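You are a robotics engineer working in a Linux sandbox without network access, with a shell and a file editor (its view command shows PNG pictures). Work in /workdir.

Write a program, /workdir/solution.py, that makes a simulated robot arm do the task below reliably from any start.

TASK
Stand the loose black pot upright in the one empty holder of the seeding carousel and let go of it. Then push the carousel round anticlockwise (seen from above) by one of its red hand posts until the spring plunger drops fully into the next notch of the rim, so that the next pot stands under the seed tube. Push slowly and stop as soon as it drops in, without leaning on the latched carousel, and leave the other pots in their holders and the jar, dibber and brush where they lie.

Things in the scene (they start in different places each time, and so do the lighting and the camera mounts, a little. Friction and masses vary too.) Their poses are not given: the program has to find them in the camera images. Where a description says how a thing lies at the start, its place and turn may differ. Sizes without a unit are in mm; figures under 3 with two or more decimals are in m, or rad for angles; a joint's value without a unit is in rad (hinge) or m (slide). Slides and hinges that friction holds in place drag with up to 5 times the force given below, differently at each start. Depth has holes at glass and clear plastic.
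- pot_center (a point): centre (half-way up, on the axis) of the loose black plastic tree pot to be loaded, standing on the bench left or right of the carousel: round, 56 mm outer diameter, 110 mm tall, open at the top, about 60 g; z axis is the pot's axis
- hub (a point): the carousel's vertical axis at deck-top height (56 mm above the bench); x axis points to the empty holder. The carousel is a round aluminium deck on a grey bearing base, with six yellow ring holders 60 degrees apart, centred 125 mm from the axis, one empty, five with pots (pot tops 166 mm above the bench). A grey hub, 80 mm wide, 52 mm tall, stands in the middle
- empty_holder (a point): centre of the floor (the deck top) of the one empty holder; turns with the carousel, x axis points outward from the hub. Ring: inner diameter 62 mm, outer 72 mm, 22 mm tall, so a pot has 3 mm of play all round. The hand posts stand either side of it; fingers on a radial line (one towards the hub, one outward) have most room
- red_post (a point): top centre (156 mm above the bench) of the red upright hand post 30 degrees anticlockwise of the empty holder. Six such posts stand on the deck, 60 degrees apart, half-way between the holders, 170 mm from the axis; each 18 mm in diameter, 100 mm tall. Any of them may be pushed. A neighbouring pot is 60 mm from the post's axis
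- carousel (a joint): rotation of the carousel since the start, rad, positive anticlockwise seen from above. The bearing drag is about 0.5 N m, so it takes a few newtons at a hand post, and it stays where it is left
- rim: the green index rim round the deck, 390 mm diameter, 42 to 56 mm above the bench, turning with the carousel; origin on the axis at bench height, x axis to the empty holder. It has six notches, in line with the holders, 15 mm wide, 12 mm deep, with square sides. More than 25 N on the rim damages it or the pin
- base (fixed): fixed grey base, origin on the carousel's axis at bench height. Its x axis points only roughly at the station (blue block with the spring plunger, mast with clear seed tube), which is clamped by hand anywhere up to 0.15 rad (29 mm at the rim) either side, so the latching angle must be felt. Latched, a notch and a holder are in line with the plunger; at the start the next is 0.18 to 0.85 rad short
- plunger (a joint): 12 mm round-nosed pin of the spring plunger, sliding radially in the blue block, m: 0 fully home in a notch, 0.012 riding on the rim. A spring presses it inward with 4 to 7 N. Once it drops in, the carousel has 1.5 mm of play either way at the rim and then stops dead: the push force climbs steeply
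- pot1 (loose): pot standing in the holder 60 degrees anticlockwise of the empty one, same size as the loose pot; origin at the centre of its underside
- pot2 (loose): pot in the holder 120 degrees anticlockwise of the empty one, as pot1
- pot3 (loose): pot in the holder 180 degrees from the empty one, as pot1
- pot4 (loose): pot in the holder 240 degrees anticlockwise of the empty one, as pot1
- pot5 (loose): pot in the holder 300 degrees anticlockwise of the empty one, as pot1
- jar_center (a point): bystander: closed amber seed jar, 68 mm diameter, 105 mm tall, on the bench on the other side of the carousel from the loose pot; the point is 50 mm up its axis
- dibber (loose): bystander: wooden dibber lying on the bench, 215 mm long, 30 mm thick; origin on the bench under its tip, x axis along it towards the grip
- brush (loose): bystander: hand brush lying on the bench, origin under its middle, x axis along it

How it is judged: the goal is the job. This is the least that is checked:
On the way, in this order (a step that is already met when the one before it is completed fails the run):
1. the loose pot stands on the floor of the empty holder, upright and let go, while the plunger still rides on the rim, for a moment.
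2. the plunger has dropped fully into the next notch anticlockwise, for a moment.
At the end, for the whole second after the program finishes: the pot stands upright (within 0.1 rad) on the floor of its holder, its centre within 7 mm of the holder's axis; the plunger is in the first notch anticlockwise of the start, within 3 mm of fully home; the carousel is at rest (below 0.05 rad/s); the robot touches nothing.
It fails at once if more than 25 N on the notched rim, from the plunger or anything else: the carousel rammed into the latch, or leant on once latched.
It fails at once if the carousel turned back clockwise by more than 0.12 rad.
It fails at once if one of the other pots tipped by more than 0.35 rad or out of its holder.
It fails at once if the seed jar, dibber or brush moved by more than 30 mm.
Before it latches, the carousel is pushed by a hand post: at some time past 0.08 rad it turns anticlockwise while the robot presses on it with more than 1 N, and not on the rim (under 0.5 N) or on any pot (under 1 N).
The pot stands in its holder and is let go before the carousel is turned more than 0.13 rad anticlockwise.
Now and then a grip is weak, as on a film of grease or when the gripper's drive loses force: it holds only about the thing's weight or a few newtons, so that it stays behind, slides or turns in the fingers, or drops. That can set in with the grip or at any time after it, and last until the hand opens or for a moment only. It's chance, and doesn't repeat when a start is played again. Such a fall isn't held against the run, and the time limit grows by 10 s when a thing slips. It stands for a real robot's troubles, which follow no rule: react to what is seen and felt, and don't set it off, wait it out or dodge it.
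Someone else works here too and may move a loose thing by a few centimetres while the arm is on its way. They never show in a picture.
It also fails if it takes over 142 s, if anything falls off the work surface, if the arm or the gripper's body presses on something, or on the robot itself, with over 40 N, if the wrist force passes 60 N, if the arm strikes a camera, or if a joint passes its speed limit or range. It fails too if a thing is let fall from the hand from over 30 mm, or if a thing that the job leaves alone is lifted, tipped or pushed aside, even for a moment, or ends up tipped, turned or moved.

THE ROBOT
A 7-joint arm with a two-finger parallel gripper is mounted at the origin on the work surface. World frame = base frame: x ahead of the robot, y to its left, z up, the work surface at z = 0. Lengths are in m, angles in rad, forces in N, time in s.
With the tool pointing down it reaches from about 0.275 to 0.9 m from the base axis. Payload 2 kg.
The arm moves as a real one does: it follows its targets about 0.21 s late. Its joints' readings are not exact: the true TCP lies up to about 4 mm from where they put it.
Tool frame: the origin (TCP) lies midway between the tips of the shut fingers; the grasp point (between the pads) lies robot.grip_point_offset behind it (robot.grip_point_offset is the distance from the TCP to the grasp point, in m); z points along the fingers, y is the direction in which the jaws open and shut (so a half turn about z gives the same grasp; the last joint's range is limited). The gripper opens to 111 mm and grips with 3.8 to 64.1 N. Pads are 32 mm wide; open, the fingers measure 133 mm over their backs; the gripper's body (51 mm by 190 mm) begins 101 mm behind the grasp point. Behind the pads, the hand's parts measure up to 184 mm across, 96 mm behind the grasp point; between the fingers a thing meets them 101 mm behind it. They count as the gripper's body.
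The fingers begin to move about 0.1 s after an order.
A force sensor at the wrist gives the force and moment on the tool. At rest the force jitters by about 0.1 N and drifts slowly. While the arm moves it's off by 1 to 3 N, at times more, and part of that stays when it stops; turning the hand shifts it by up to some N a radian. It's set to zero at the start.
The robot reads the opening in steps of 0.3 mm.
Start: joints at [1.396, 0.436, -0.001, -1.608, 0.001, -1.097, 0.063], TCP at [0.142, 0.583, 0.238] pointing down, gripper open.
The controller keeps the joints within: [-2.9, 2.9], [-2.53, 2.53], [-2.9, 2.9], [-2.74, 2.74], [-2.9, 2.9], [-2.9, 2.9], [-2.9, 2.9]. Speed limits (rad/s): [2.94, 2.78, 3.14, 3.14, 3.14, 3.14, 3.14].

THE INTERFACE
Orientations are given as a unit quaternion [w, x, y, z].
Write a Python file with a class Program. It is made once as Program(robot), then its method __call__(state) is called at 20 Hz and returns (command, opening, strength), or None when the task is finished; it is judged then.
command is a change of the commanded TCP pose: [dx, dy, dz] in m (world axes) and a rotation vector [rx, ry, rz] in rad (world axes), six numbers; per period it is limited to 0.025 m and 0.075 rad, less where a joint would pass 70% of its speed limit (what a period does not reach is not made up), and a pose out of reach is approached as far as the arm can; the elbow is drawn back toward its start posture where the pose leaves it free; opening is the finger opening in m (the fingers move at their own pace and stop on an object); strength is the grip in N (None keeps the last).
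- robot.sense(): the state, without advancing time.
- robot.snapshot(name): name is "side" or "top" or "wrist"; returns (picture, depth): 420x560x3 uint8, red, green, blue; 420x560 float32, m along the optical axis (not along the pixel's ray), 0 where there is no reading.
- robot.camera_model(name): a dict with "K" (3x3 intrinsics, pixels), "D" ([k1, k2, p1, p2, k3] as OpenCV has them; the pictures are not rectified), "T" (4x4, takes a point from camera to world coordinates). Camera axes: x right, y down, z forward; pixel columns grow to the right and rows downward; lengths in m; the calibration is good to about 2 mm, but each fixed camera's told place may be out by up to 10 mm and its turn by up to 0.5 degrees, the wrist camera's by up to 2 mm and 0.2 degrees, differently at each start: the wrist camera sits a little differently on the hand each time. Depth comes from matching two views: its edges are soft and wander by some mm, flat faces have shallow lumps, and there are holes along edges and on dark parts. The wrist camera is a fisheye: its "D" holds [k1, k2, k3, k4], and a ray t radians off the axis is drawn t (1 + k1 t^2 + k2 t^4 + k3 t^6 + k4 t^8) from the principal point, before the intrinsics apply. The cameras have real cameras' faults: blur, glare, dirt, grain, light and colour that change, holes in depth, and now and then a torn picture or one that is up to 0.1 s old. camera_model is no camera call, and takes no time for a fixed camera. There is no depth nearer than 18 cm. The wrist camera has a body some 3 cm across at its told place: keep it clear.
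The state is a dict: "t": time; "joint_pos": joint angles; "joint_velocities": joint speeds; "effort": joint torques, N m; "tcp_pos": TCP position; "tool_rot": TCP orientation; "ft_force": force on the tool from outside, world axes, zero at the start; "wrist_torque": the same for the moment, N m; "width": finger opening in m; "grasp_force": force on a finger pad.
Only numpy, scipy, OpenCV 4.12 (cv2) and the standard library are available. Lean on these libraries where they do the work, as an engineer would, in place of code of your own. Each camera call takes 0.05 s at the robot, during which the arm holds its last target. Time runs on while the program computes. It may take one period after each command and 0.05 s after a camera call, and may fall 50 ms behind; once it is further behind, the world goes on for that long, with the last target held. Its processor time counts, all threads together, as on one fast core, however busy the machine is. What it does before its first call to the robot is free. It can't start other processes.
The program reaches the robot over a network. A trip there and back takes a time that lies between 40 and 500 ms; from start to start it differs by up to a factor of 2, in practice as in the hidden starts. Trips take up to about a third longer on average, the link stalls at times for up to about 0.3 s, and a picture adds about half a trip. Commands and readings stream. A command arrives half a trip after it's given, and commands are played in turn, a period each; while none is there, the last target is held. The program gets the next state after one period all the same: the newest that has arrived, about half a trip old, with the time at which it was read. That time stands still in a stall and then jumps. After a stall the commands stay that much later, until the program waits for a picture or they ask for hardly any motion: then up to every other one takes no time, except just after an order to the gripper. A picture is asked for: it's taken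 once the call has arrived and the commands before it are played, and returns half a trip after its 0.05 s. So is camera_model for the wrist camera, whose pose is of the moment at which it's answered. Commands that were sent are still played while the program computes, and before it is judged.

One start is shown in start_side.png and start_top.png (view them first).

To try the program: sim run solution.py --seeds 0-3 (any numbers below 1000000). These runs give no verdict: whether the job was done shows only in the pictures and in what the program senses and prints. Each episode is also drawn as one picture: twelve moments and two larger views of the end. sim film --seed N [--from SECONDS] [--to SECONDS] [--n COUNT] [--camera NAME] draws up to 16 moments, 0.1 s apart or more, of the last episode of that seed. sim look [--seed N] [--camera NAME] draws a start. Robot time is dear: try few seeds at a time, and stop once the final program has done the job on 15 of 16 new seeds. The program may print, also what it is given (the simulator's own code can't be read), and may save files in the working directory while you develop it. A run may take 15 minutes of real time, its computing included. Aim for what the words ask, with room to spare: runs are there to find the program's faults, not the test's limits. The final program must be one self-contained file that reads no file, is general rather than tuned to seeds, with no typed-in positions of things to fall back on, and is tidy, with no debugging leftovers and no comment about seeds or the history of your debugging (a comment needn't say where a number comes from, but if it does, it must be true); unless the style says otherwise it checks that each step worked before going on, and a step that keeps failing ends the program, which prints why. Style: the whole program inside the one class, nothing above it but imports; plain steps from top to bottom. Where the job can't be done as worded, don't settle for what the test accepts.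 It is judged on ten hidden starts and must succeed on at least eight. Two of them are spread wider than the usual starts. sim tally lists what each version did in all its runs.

View /workdir/start_side.png

View /workdir/start_top.png

```bash
cd /workdir; ls -la; sim --help; sim run --help; sim look --help; sim film --help; nproc; python3 -c "import matplotlib; print('mpl')"
```

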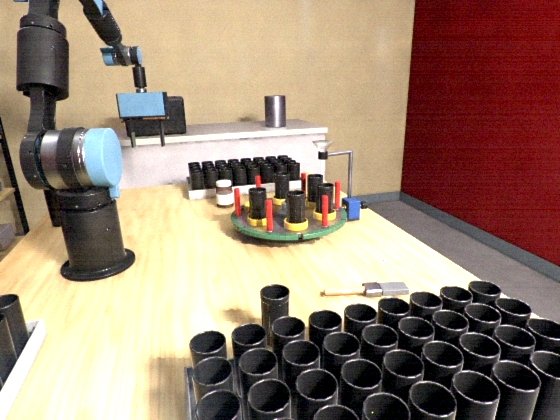

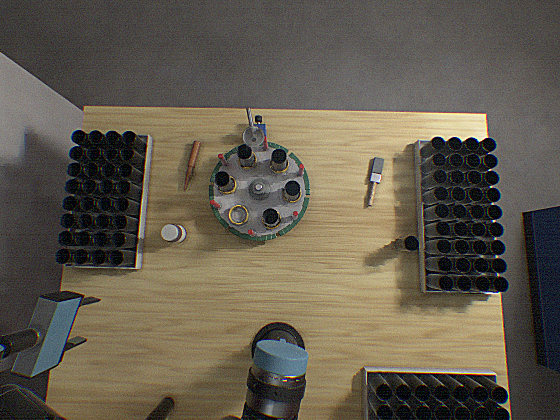

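```text
total 908
drwxr-xr-x  3 agent agent   4096 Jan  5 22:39 .
drwxr-xr-x 23 root  root    4096 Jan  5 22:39 ..
drwxr-xr-x  2 agent agent   4096 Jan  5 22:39 pics
-rw-r--r--  1 agent agent 397987 Jan  1  1970 start_side.png
-rw-r--r--  1 agent agent 515796 Jan  1  1970 start_top.png
usage: sim [-h] {run,look,film,tally} ...

positional arguments:
  {run,look,film,tally}

options:
  -h, --help            show this help message and exit
usage: sim run [-h] [--seeds SEEDS] [--film] program

positional arguments:
  program

options:
  -h, --help     show this help message and exit
  --seeds SEEDS
  --film
usage: sim look [-h] [--seed SEED] [--camera CAMERA]

options:
  -h, --help       show this help message and exit
  --seed SEED
  --camera CAMERA
usage: sim film [-h] [--seed SEED] [--from START] [--to STOP] [--n N]
                [--camera CAMERA]

options:
  -h, --help       show this help message and exit
  --seed SEED
  --from START
  --to STOP
  --n N
  --camera CAMERA
4
Traceback (most recent call last):
  File "<string>", line 1, in <module>
    import matplotlib; print('mpl')
    ^^^^^^^^^^^^^^^^^
ModuleNotFoundError: No module named 'matplotlib'
```

```bash
cd /workdir; for s in 1 2 3 4 5 6; do sim look --seed $s --camera top; done; sim look --seed 1 --camera wrist; sim look --seed 1; ls pics; sim tally
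```

```text
picture: /workdir/pics/look_1.png
picture: /workdir/pics/look_2.png
picture: /workdir/pics/look_3.png
picture: /workdir/pics/look_4.png
picture: /workdir/pics/look_5.png
picture: /workdir/pics/look_6.png
picture: /workdir/pics/look_7.png
picture: /workdir/pics/look_8.png
look_1.png
look_2.png
look_3.png
look_4.png
look_5.png
look_6.png
look_7.png
look_8.png
no runs yet
```

```bash
cd /workdir; python3 -c "
import cv2,numpy as np
I=[cv2.imread(f'pics/look_{i}.png') for i in range(1,9)]
print([i.shape for i in I])
cv2.imwrite('m.png',np.vstack([np.hstack(I[:3]),np.hstack(I[3:6])]))"
```

View /workdir/m.png

View /workdir/pics/look_7.png

```text
[(420, 560, 3), (420, 560, 3), (420, 560, 3), (420, 560, 3), (420, 560, 3), (420, 560, 3), (420, 560, 3), (420, 560, 3)]
```

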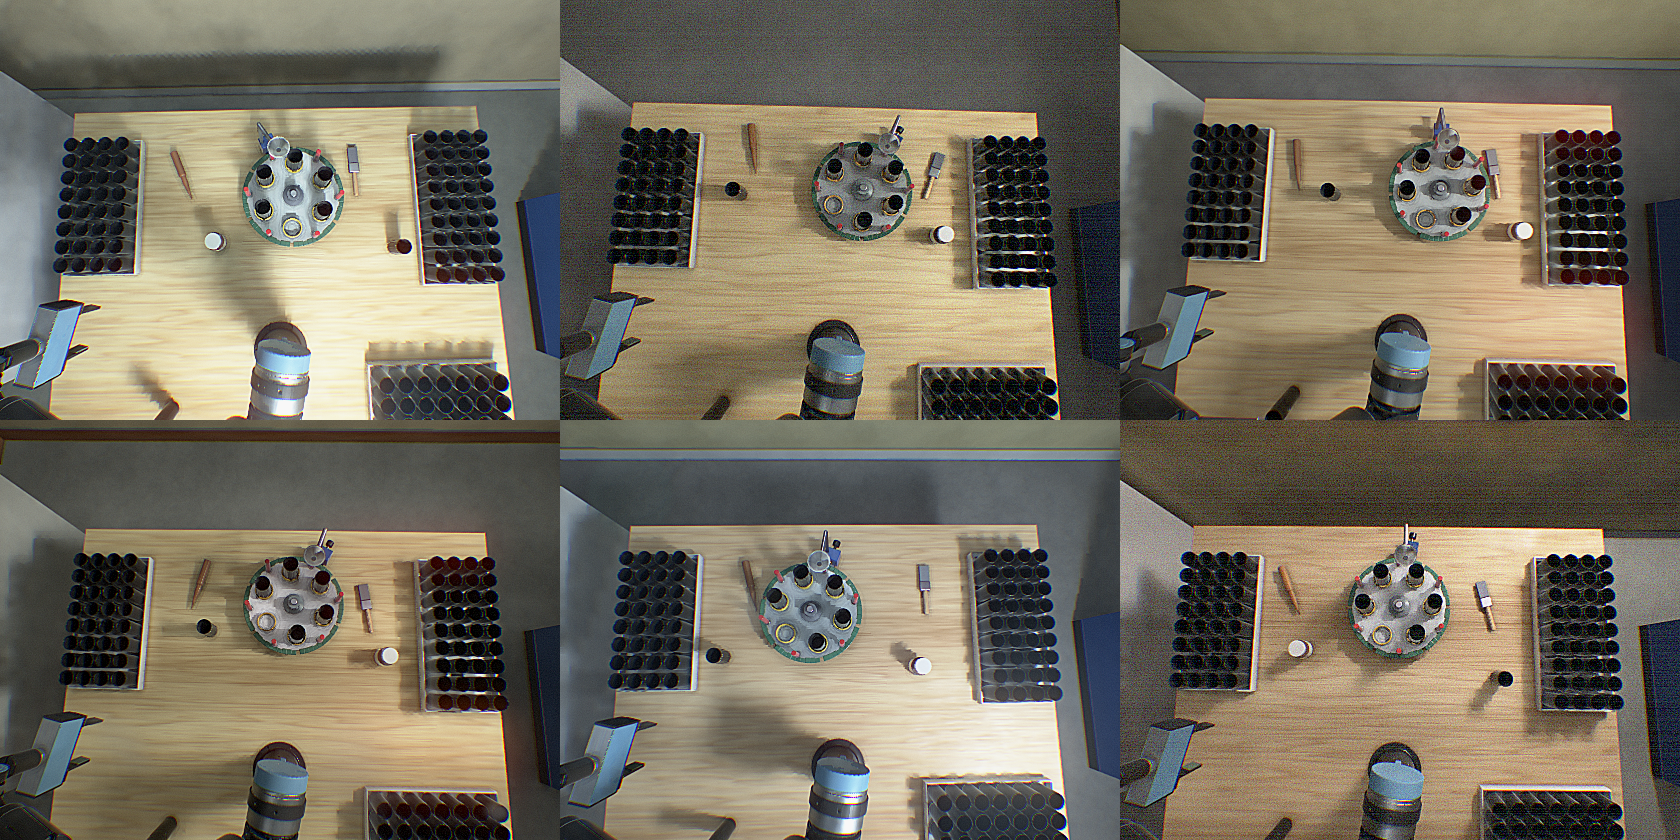

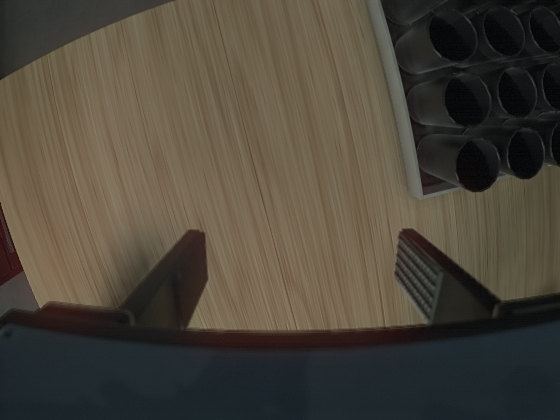

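```bash
cd /workdir; mkdir -p data; cat > probe0.py <<'E'
import numpy as np, pickle, time
class Program:
    def __init__(s, robot):
        s.r=robot
    def __call__(s, st):
        r=s.r
        np.set_printoptions(precision=4,suppress=True)
        print(st, r.grip_point_offset, [a for a in dir(r) if not a.startswith('_')])
        d={'st':st}
        for n in ('top','side','wrist'):
            d[n]=[r.snapshot(n) for _ in range(3)]; d[n+'_m']=r.camera_model(n); print(n,d[n+'_m'], r.sense()['t'])
        f='/workdir/data/p0_%d.pkl'%(abs(d['top_m']['T'][0,3])*1e6)
        print(f)
        pickle.dump(d,open(f,'wb'))
        return None
E
sim run probe0.py --seeds 1-2; ls data
```

```text
seed 1: ran (7.22 s)
  peaks (forces smoothed over 0.04 s; joint_speed as a share of its limit): {'wrist_N': 0.03, 'joint_speed': 0.0}
  printed:
    {'t': 0.0, 'joint_pos': array([ 1.3964,  0.437 , -0.0011, -1.609 ,  0.0007, -1.0971,  0.063 ]), 'joint_velocities': array([-0.0021, -0.0002,  0.0024,  0.0023,  0.0013, -0.    ,  0.001 ]), 'effort': array([ -0.0616, -39.2723,  -1.996 ,  14.0097,  -0.6467,   0.0446,
             0.068 ]), 'tcp_pos': array([0.1417, 0.5825, 0.2378]), 'tool_rot': array([ 0.0004,  0.7863,  0.6179, -0.0006]), 'ft_force': array([0., 0., 0.]), 'wrist_torque': array([ 0.0023, -0.0052,  0.0015]), 'grasp_force': 0.0, 'width': 0.1113} 0.0115 ['IKError', 'camera_model', 'grip_point_offset', 'sense', 'snapshot']
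    top {'K': array([[320.5563,   0.    , 281.67  ],
           [  0.    , 320.6525, 203.8388],
           [  0.    ,   0.    ,   1.    ]]), 'D': array([-0.0326,  0.0369, -0.0002, -0.0002, -0.0128]), 'T': array([[-0.0198, -0.9878,  0.1547,  0.3424],
           [-0.9998,  0.0206,  0.0034, -0.0071],
           [-0.0065, -0.1546, -0.988 ,  1.2623],
           [ 0.    ,  0.    ,  0.    ,  1.    ]])} 1.65
    side {'K': array([[379.5575,   0.    , 279.0188],
           [  0.    , 379.12  , 208.52  ],
           [  0.    ,   0.    ,   1.    ]]), 'D': array([-0.0547,  0.0615,  0.0004,  0.0008, -0.0205]), 'T': array([[ 0.9603, -0.1178,  0.2529,  0.2411],
           [-0.2777, -0.3154,  0.9074, -1.0512],
           [-0.0271, -0.9416, -0.3355,  0.4926],
           [ 0.    ,  0.    ,  0.    ,  1.    ]])} 3.5083
    wrist {'K': array([[366.8875,   0.    , 279.5   ],
           [  0.    , 366.625 , 209.5   ],
           [  0.    ,   0.    ,   1.    ]]), 'D': array([-0.012,  0.   ,  0.   ,  0.   ]), 'T': array([[ 0.9717, -0.2294, -0.0556,  0.1454],
           [-0.2361, -0.9442, -0.2295,  0.6574],
           [ 0.0001,  0.2361, -0.9717,  0.4352],
           [ 0.    ,  0.    ,  0.    ,  1.    ]])} 5.7333
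    /workdir/data/p0_342414.pkl
seed 2: ran (7.84 s)
  peaks (forces smoothed over 0.04 s; joint_speed as a share of its limit): {'wrist_N': 0.03, 'joint_speed': 0.0}
  printed:
    {'t': 0.0, 'joint_pos': array([ 1.3964,  0.437 , -0.0011, -1.609 ,  0.0007, -1.0971,  0.063 ]), 'joint_velocities': array([ 0.0015,  0.0008,  0.0013, -0.0016,  0.001 , -0.0013,  0.0003]), 'effort': array([ -0.0731, -39.3413,  -2.1083,  13.9195,  -0.693 ,   0.0208,
            -0.0121]), 'tcp_pos': array([0.1417, 0.5825, 0.2378]), 'tool_rot': array([ 0.0004,  0.7863,  0.6179, -0.0006]), 'ft_force': array([0., 0., 0.]), 'wrist_torque': array([ 0.0006,  0.003 , -0.0016]), 'grasp_force': 0.0, 'width': 0.1113} 0.0115 ['IKError', 'camera_model', 'grip_point_offset', 'sense', 'snapshot']
    top {'K': array([[320.5563,   0.    , 281.67  ],
           [  0.    , 320.6525, 203.8388],
           [  0.    ,   0.    ,   1.    ]]), 'D': array([-0.0326,  0.0369, -0.0002, -0.0002, -0.0128]), 'T': array([[ 0.0138, -0.9883,  0.1518,  0.3574],
           [-0.9996, -0.0176, -0.0237,  0.008 ],
           [ 0.0261, -0.1514, -0.9881,  1.2721],
           [ 0.    ,  0.    ,  0.    ,  1.    ]])} 1.8083
    side {'K': array([[379.5575,   0.    , 279.0188],
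           [  0.    , 379.12  , 208.52  ],
           [  0.    ,   0.    ,   1.    ]]), 'D': array([-0.0547,  0.0615,  0.0004,  0.0008, -0.0205]), 'T': array([[ 0.96  , -0.0855,  0.2666,  0.2385],
           [-0.2796, -0.3411,  0.8975, -1.0448],
           [ 0.0143, -0.9361, -0.3514,  0.515 ],
           [ 0.    ,  0.    ,  0.    ,  1.    ]])} 3.8667
    wrist {'K': array([[366.8875,   0.    , 279.5   ],
           [  0.    , 366.625 , 209.5   ],
           [  0.    ,   0.    ,   1.    ]]), 'D': array([-0.012,  0.   ,  0.   ,  0.   ]), 'T': array([[ 0.9717, -0.2294, -0.0556,  0.1454],
           [-0.2361, -0.9442, -0.2295,  0.6574],
           [ 0.0001,  0.2361, -0.9717,  0.4352],
           [ 0.    ,  0.    ,  0.    ,  1.    ]])} 6.3333
    /workdir/data/p0_357350.pkl
2 run
p0_342414.pkl
p0_357350.pkl
```

```bash
cd /workdir; cat > v0.py <<'E'
import pickle,glob,cv2,numpy as np
from scipy.spatial.transform import Rotation as R
rows=[]
for f in sorted(glob.glob('data/p0*')):
    d=pickle.load(open(f,'rb'))
    m=d['top_m']; im,z=d['top'][0]
    uv=np.stack(np.meshgrid(np.arange(560.),np.arange(420.)),-1).reshape(-1,1,2)
    n=cv2.undistortPoints(uv,m['K'],m['D']).reshape(420,560,2)
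    P=(np.dstack([n,np.ones((420,560))])*z[...,None])@m['T'][:3,:3].T+m['T'][:3,3]
    h=cv2.applyColorMap(np.clip((P[...,2]+.02)/.22*255,0,255).astype(np.uint8),cv2.COLORMAP_TURBO); h[z==0]=255
    rows.append(cv2.resize(np.hstack([im[100:300,40:520,::-1],h[100:300,40:520]]),None,fx=2,fy=2,interpolation=cv2.INTER_NEAREST))
    st=d['st'];Rt=R.from_quat(st['tool_rot'],scalar_first=True).as_matrix()
    T=d['wrist_m']['T'];print(Rt.round(3),Rt.T@(T[:3,3]-st['tcp_pos']),(Rt.T@T[:3,:3]).round(4))
    for u,v in [(140,200),(415,200),(292,194),(400,245)]: print(P[v,u])
cv2.imwrite('m.png',np.vstack(rows))
E
python3 v0.py
```

View /workdir/m.png

```text
[[ 0.236  0.972 -0.   ]
 [ 0.972 -0.236 -0.001]
 [-0.002 -0.    -1.   ]] [ 0.07328753 -0.01412487 -0.19751259] [[ 4.000e-04 -9.721e-01 -2.347e-01]
 [ 1.000e+00  4.000e-04  3.000e-04]
 [-2.000e-04 -2.347e-01  9.721e-01]]
[0.56523026 0.56094678 0.01313602]
[ 0.54169196 -0.5292451   0.0174993 ]
[ 0.56034065 -0.04192788  0.10006228]
[ 0.36741685 -0.46310537 -0.0009623 ]
[[ 0.236  0.972 -0.   ]
 [ 0.972 -0.236 -0.001]
 [-0.002 -0.    -1.   ]] [ 0.07328486 -0.01411512 -0.19750973] [[ 4.000e-04 -9.721e-01 -2.347e-01]
 [ 1.000e+00  3.000e-04  3.000e-04]
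 [-2.000e-04 -2.347e-01  9.721e-01]]
[0.55703086 0.54084097 0.00732131]
[ 0.57347959 -0.55482872  0.02799283]
[ 0.57915155 -0.05924257  0.07842979]
[ 0.39473324 -0.49476964  0.00692603]
```

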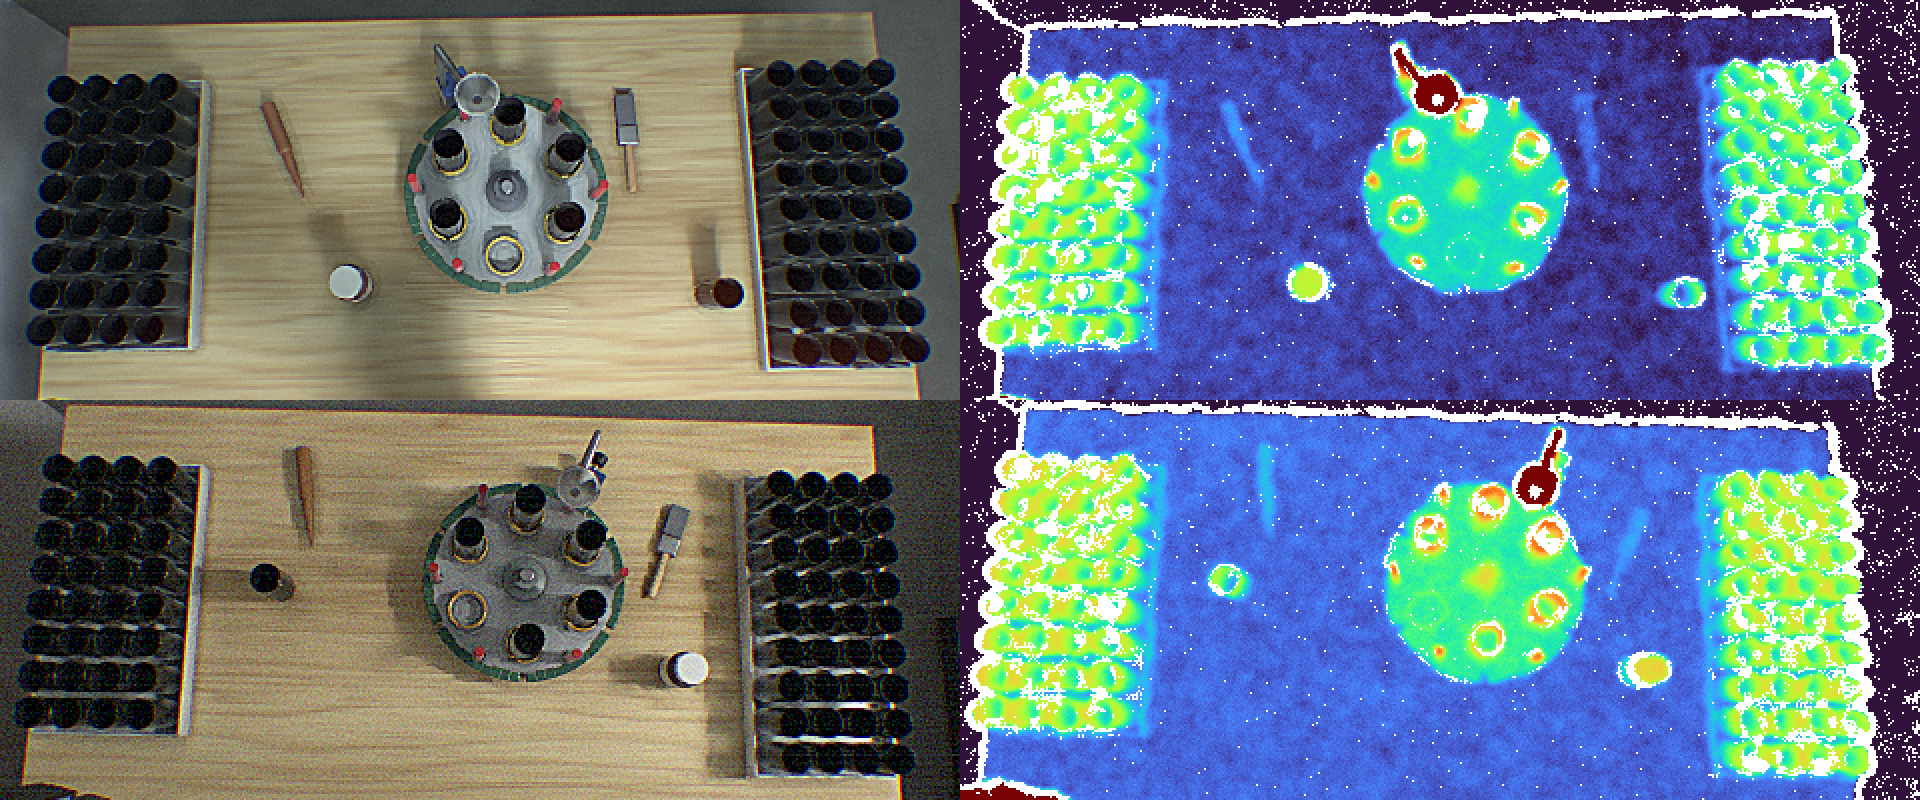

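```bash
cd /workdir; cat > base.py <<'E'
import cv2
import numpy as np
from scipy import ndimage, optimize
from scipy.spatial.transform import Rotation

class Base:
    def __init__(self, robot):
        self.robot = robot
        self.opening, self.strength = 0.111, 15.0
        self.steps = self.job()
    def __call__(self, state):
        self.state = state
        c = next(self.steps, None)
        return None if c is None else (c, self.opening, self.strength)
    @staticmethod
    def unit(a):
        return np.stack([np.cos(a), np.sin(a)], -1)
    @staticmethod
    def at(xy, z):
        xy=np.asarray(xy)
        return np.concatenate([xy, np.broadcast_to(z, xy.shape[:-1])[..., None]], -1)
    def project(self, v, P):
        p = (P - v['T'][:3, 3]) @ v['T'][:3, :3]
        q = p.reshape(-1, 1, 3)
        f = cv2.fisheye.projectPoints if len(v['D']) == 4 else cv2.projectPoints
        return f(q, np.zeros(3), np.zeros(3), v['K'], v['D'])[0].reshape(P.shape[:-1] + (2,))
    def sample(self, v, img, P):
        uv = self.project(v, P)
        return ndimage.map_coordinates(img, [uv[..., 1], uv[..., 0]], order=1, mode='nearest')
    def cloud(self, v):
        uv = np.stack(np.meshgrid(np.arange(560.), np.arange(420.)), -1).reshape(-1, 1, 2)
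        f = cv2.fisheye.undistortPoints if len(v['D']) == 4 else cv2.undistortPoints
        n = self.at(f(uv, v['K'], v['D']).reshape(420, 560, 2), 1.0)
        z = np.where(v['depth'] > 0, v['depth'], np.nan)
        return (n * z[..., None]) @ v['T'][:3, :3].T + v['T'][:3, 3]
    def survey(self, v):
        P = self.cloud(v)
        B = P[::4, ::4].reshape(-1, 3); B = B[(abs(B[:, 2]) < .04)]
        A = self.at(B[:, :2], 1.0); keep = np.ones(len(B), bool)
        for tol in (.02, .012, .008):
            c = np.linalg.lstsq(A[keep], B[keep, 2], rcond=None)[0]; keep = abs(A @ c - B[:, 2]) < tol
        L = np.eye(4); L[:3, :3] = Rotation.from_rotvec([-c[1], c[0], 0]).as_matrix()
        e = v['T'][:3, 3]; L[:3, 3] = e - L[:3, :3] @ e - [0, 0, c @ [e[0], e[1], 1]]
        v['T'] = L @ v['T']; P = P @ L[:3, :3].T + L[:3, 3]
        im = cv2.GaussianBlur(v['rgb'].astype(np.float32), (0, 0), .8); r, g, b = cv2.split(im); s = r + g + b + 30
        green = (g - r) / s; red = (r - 2*g + b) / s; blue = (b - r) / s
        cell = .004; o = np.array([0, -.9])
        def raster(m):
            return np.histogram2d(P[m][:, 0], P[m][:, 1], (250, 450), [[0, 1], [-.9, .9]])[0].astype(np.float32)
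        def ring(G, a, b):
            n = int(b / cell) + 1; d = np.hypot(*np.mgrid[-n:n + 1, -n:n + 1]) * cell
            return cv2.filter2D(G, -1, ((d >= a) & (d <= b)).astype(np.float32), borderType=cv2.BORDER_CONSTANT)
        def peak(S):
            return o + (np.array(np.unravel_index(S.argmax(), S.shape)) + .5) * cell, S.max()
        h = P[..., 2]
        hub, sc = peak(cv2.GaussianBlur(ring(raster((green > .05) & (g > b) & (h > .01) & (h < .08)), .178, .198), (0, 0), 1))
        a = np.radians(np.arange(360.))
        rs = sum(self.sample(v, red, self.at(hub + .17 * self.unit(a), z)) for z in (.12, .14, .156))
        ph = a[rs.reshape(6, 60).sum(0).argmax()] + np.radians(30 + 60 * np.arange(6))
        hs = [np.sum((np.linalg.norm(P[..., :2] - hub - .125 * self.unit(x), axis=-1) < .035) & (h > .1) & (h < .2)) for x in ph]
        br = [self.sample(v, s, self.at(hub + .125 * self.unit(x) + .012*self.unit(a[::30]), .12)).mean() for x in ph]
        d = np.linalg.norm(P[..., :2] - hub, axis=-1)
        m = (blue > .12) & (b > g*1.2) & (d > .2) & (d < .3) & (h > .02) & (h < .13)
        stn = np.median(P[m], 0)
        tall = (h > .055) & (h < .2); dark = s < .35 * np.median(s[abs(h) < .01])
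        S = np.minimum(ring(raster(tall & dark & (d > .22)), 0, .036), 150) - 2 * ring(raster(tall), .046, .07) - 2*ring(raster(tall & ~dark), 0, .036)
        pot, ps = peak(cv2.GaussianBlur(S, (0, 0), 1.5))
        print('plane', c.round(4), 'hub', hub, sc, 'ph', np.degrees(ph).round(), hs, np.round(br), 'stn', stn, m.sum(), 'pot', pot, ps, 'mast', np.nanmax(h[d < .3]))
        return hub, ph[np.argmax(br)], np.arctan2(*(stn[:2] - hub)[::-1]), pot
    def look(self, name):
        rgb, depth = self.robot.snapshot(name)
        return dict(self.robot.camera_model(name), rgb=rgb, depth=depth, st=self.robot.sense())
    def down(self, yaw):
        return Rotation.from_euler('xz', [np.pi, yaw])
    def move(self, pos, yaw, speed=.3):
        p0, y0 = self.pos, self.yaw; pos = np.array(pos)
        n = int(max(np.linalg.norm(pos - p0) / speed * 1.57, abs(yaw - y0) / 1.1 * 1.57, .3) * 20) + 1
        for w in np.diff(.5 - .5 * np.cos(np.linspace(0, np.pi, n + 1))):
            yield np.r_[(pos - p0) * w, 0, 0, (yaw - y0) * w]
        self.pos, self.yaw = pos, yaw
    def wait(self, t):
        for _ in range(int(t * 20)): yield np.zeros(6)
E
python3 -c "
import pickle,glob
from base import *
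b=Base.__new__(Base)
for f in sorted(glob.glob('data/p0*')):
    d=pickle.load(open(f,'rb'))
    for im,z in d['top']: print(b.survey(dict(d['top_m'],rgb=im,depth=z)))
"
```

```text
plane [-0.0021  0.0071 -0.0048] hub [ 0.57  -0.054] 692.31104 ph [ 57. 117. 177. 237. 297. 357.] [np.int64(100), np.int64(68), np.int64(0), np.int64(66), np.int64(80), np.int64(97)] [ 56.  64. 495.  73.  63.  64.] stn [0.7707141  0.05331647 0.08389027] 40 pot [0.782 0.322] 1.01382e-13 mast 0.2879990987087414
(array([ 0.57 , -0.054]), np.float64(3.0892327760299634), np.float64(0.4909999728600861), array([0.782, 0.322]))
plane [-0.0017  0.0074 -0.0049] hub [ 0.57  -0.054] 683.976 ph [ 57. 117. 177. 237. 297. 357.] [np.int64(106), np.int64(57), np.int64(0), np.int64(78), np.int64(97), np.int64(96)] [ 69.  84. 617.  97.  82.  84.] stn [0.7700721  0.05485628 0.07610383] 36 pot [ 0.354 -0.466] 1.7427622 mast 0.28851081194555284
(array([ 0.57 , -0.054]), np.float64(3.0892327760299634), np.float64(0.4982908168225244), array([ 0.354, -0.466]))
plane [-0.0023  0.0075 -0.0047] hub [ 0.57  -0.054] 700.3871 ph [ 57. 117. 177. 237. 297. 357.] [np.int64(121), np.int64(34), np.int64(0), np.int64(71), np.int64(125), np.int64(115)] [ 77.  94. 655. 103.  92.  93.] stn [0.76905088 0.05255751 0.08008578] 37 pot [0.754 0.254] 1.1961166e-13 mast 0.28944860081616947
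(array([ 0.57 , -0.054]), np.float64(3.0892327760299634), np.float64(0.49150898491206213), array([0.754, 0.254]))
plane [0.0036 0.0012 0.0054] hub [ 0.598 -0.098] 608.5491 ph [ 60. 120. 180. 240. 300. 360.] [np.int64(85), np.int64(0), np.int64(50), np.int64(115), np.int64(110), np.int64(119)] [ 57. 303.  70.  55.  70.  73.] stn [ 0.80473983 -0.24509227  0.08052742] 13 pot [0.59  0.398] 43.444912 mast 0.28750723405395034
(array([ 0.598, -0.098]), np.float64(2.0943951023931953), np.float64(-0.6183924661693927), array([0.59 , 0.398]))
plane [0.004  0.0015 0.0051] hub [ 0.598 -0.102] 639.19525 ph [ 60. 120. 180. 240. 300. 360.] [np.int64(86), np.int64(0), np.int64(53), np.int64(120), np.int64(150), np.int64(151)] [ 68. 390.  88.  65.  72.  67.] stn [ 0.80296598 -0.24874277  0.06423986] 8 pot [0.59  0.398] 47.678444 mast 0.2915056092825068
(array([ 0.598, -0.102]), np.float64(2.0943951023931953), np.float64(-0.621342178805928), array([0.59 , 0.398]))
plane [0.0034 0.0016 0.0053] hub [ 0.598 -0.102] 615.10706 ph [ 60. 120. 180. 240. 300. 360.] [np.int64(105), np.int64(0), np.int64(54), np.int64(126), np.int64(154), np.int64(140)] [ 42. 246.  61.  47.  43.  57.] stn [ 0.80449271 -0.24679791  0.07461839] 10 pot [0.594 0.398] 61.60911 mast 0.2865834187611196
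(array([ 0.598, -0.102]), np.float64(2.0943951023931953), np.float64(-0.611547829377413), array([0.594, 0.398]))
```

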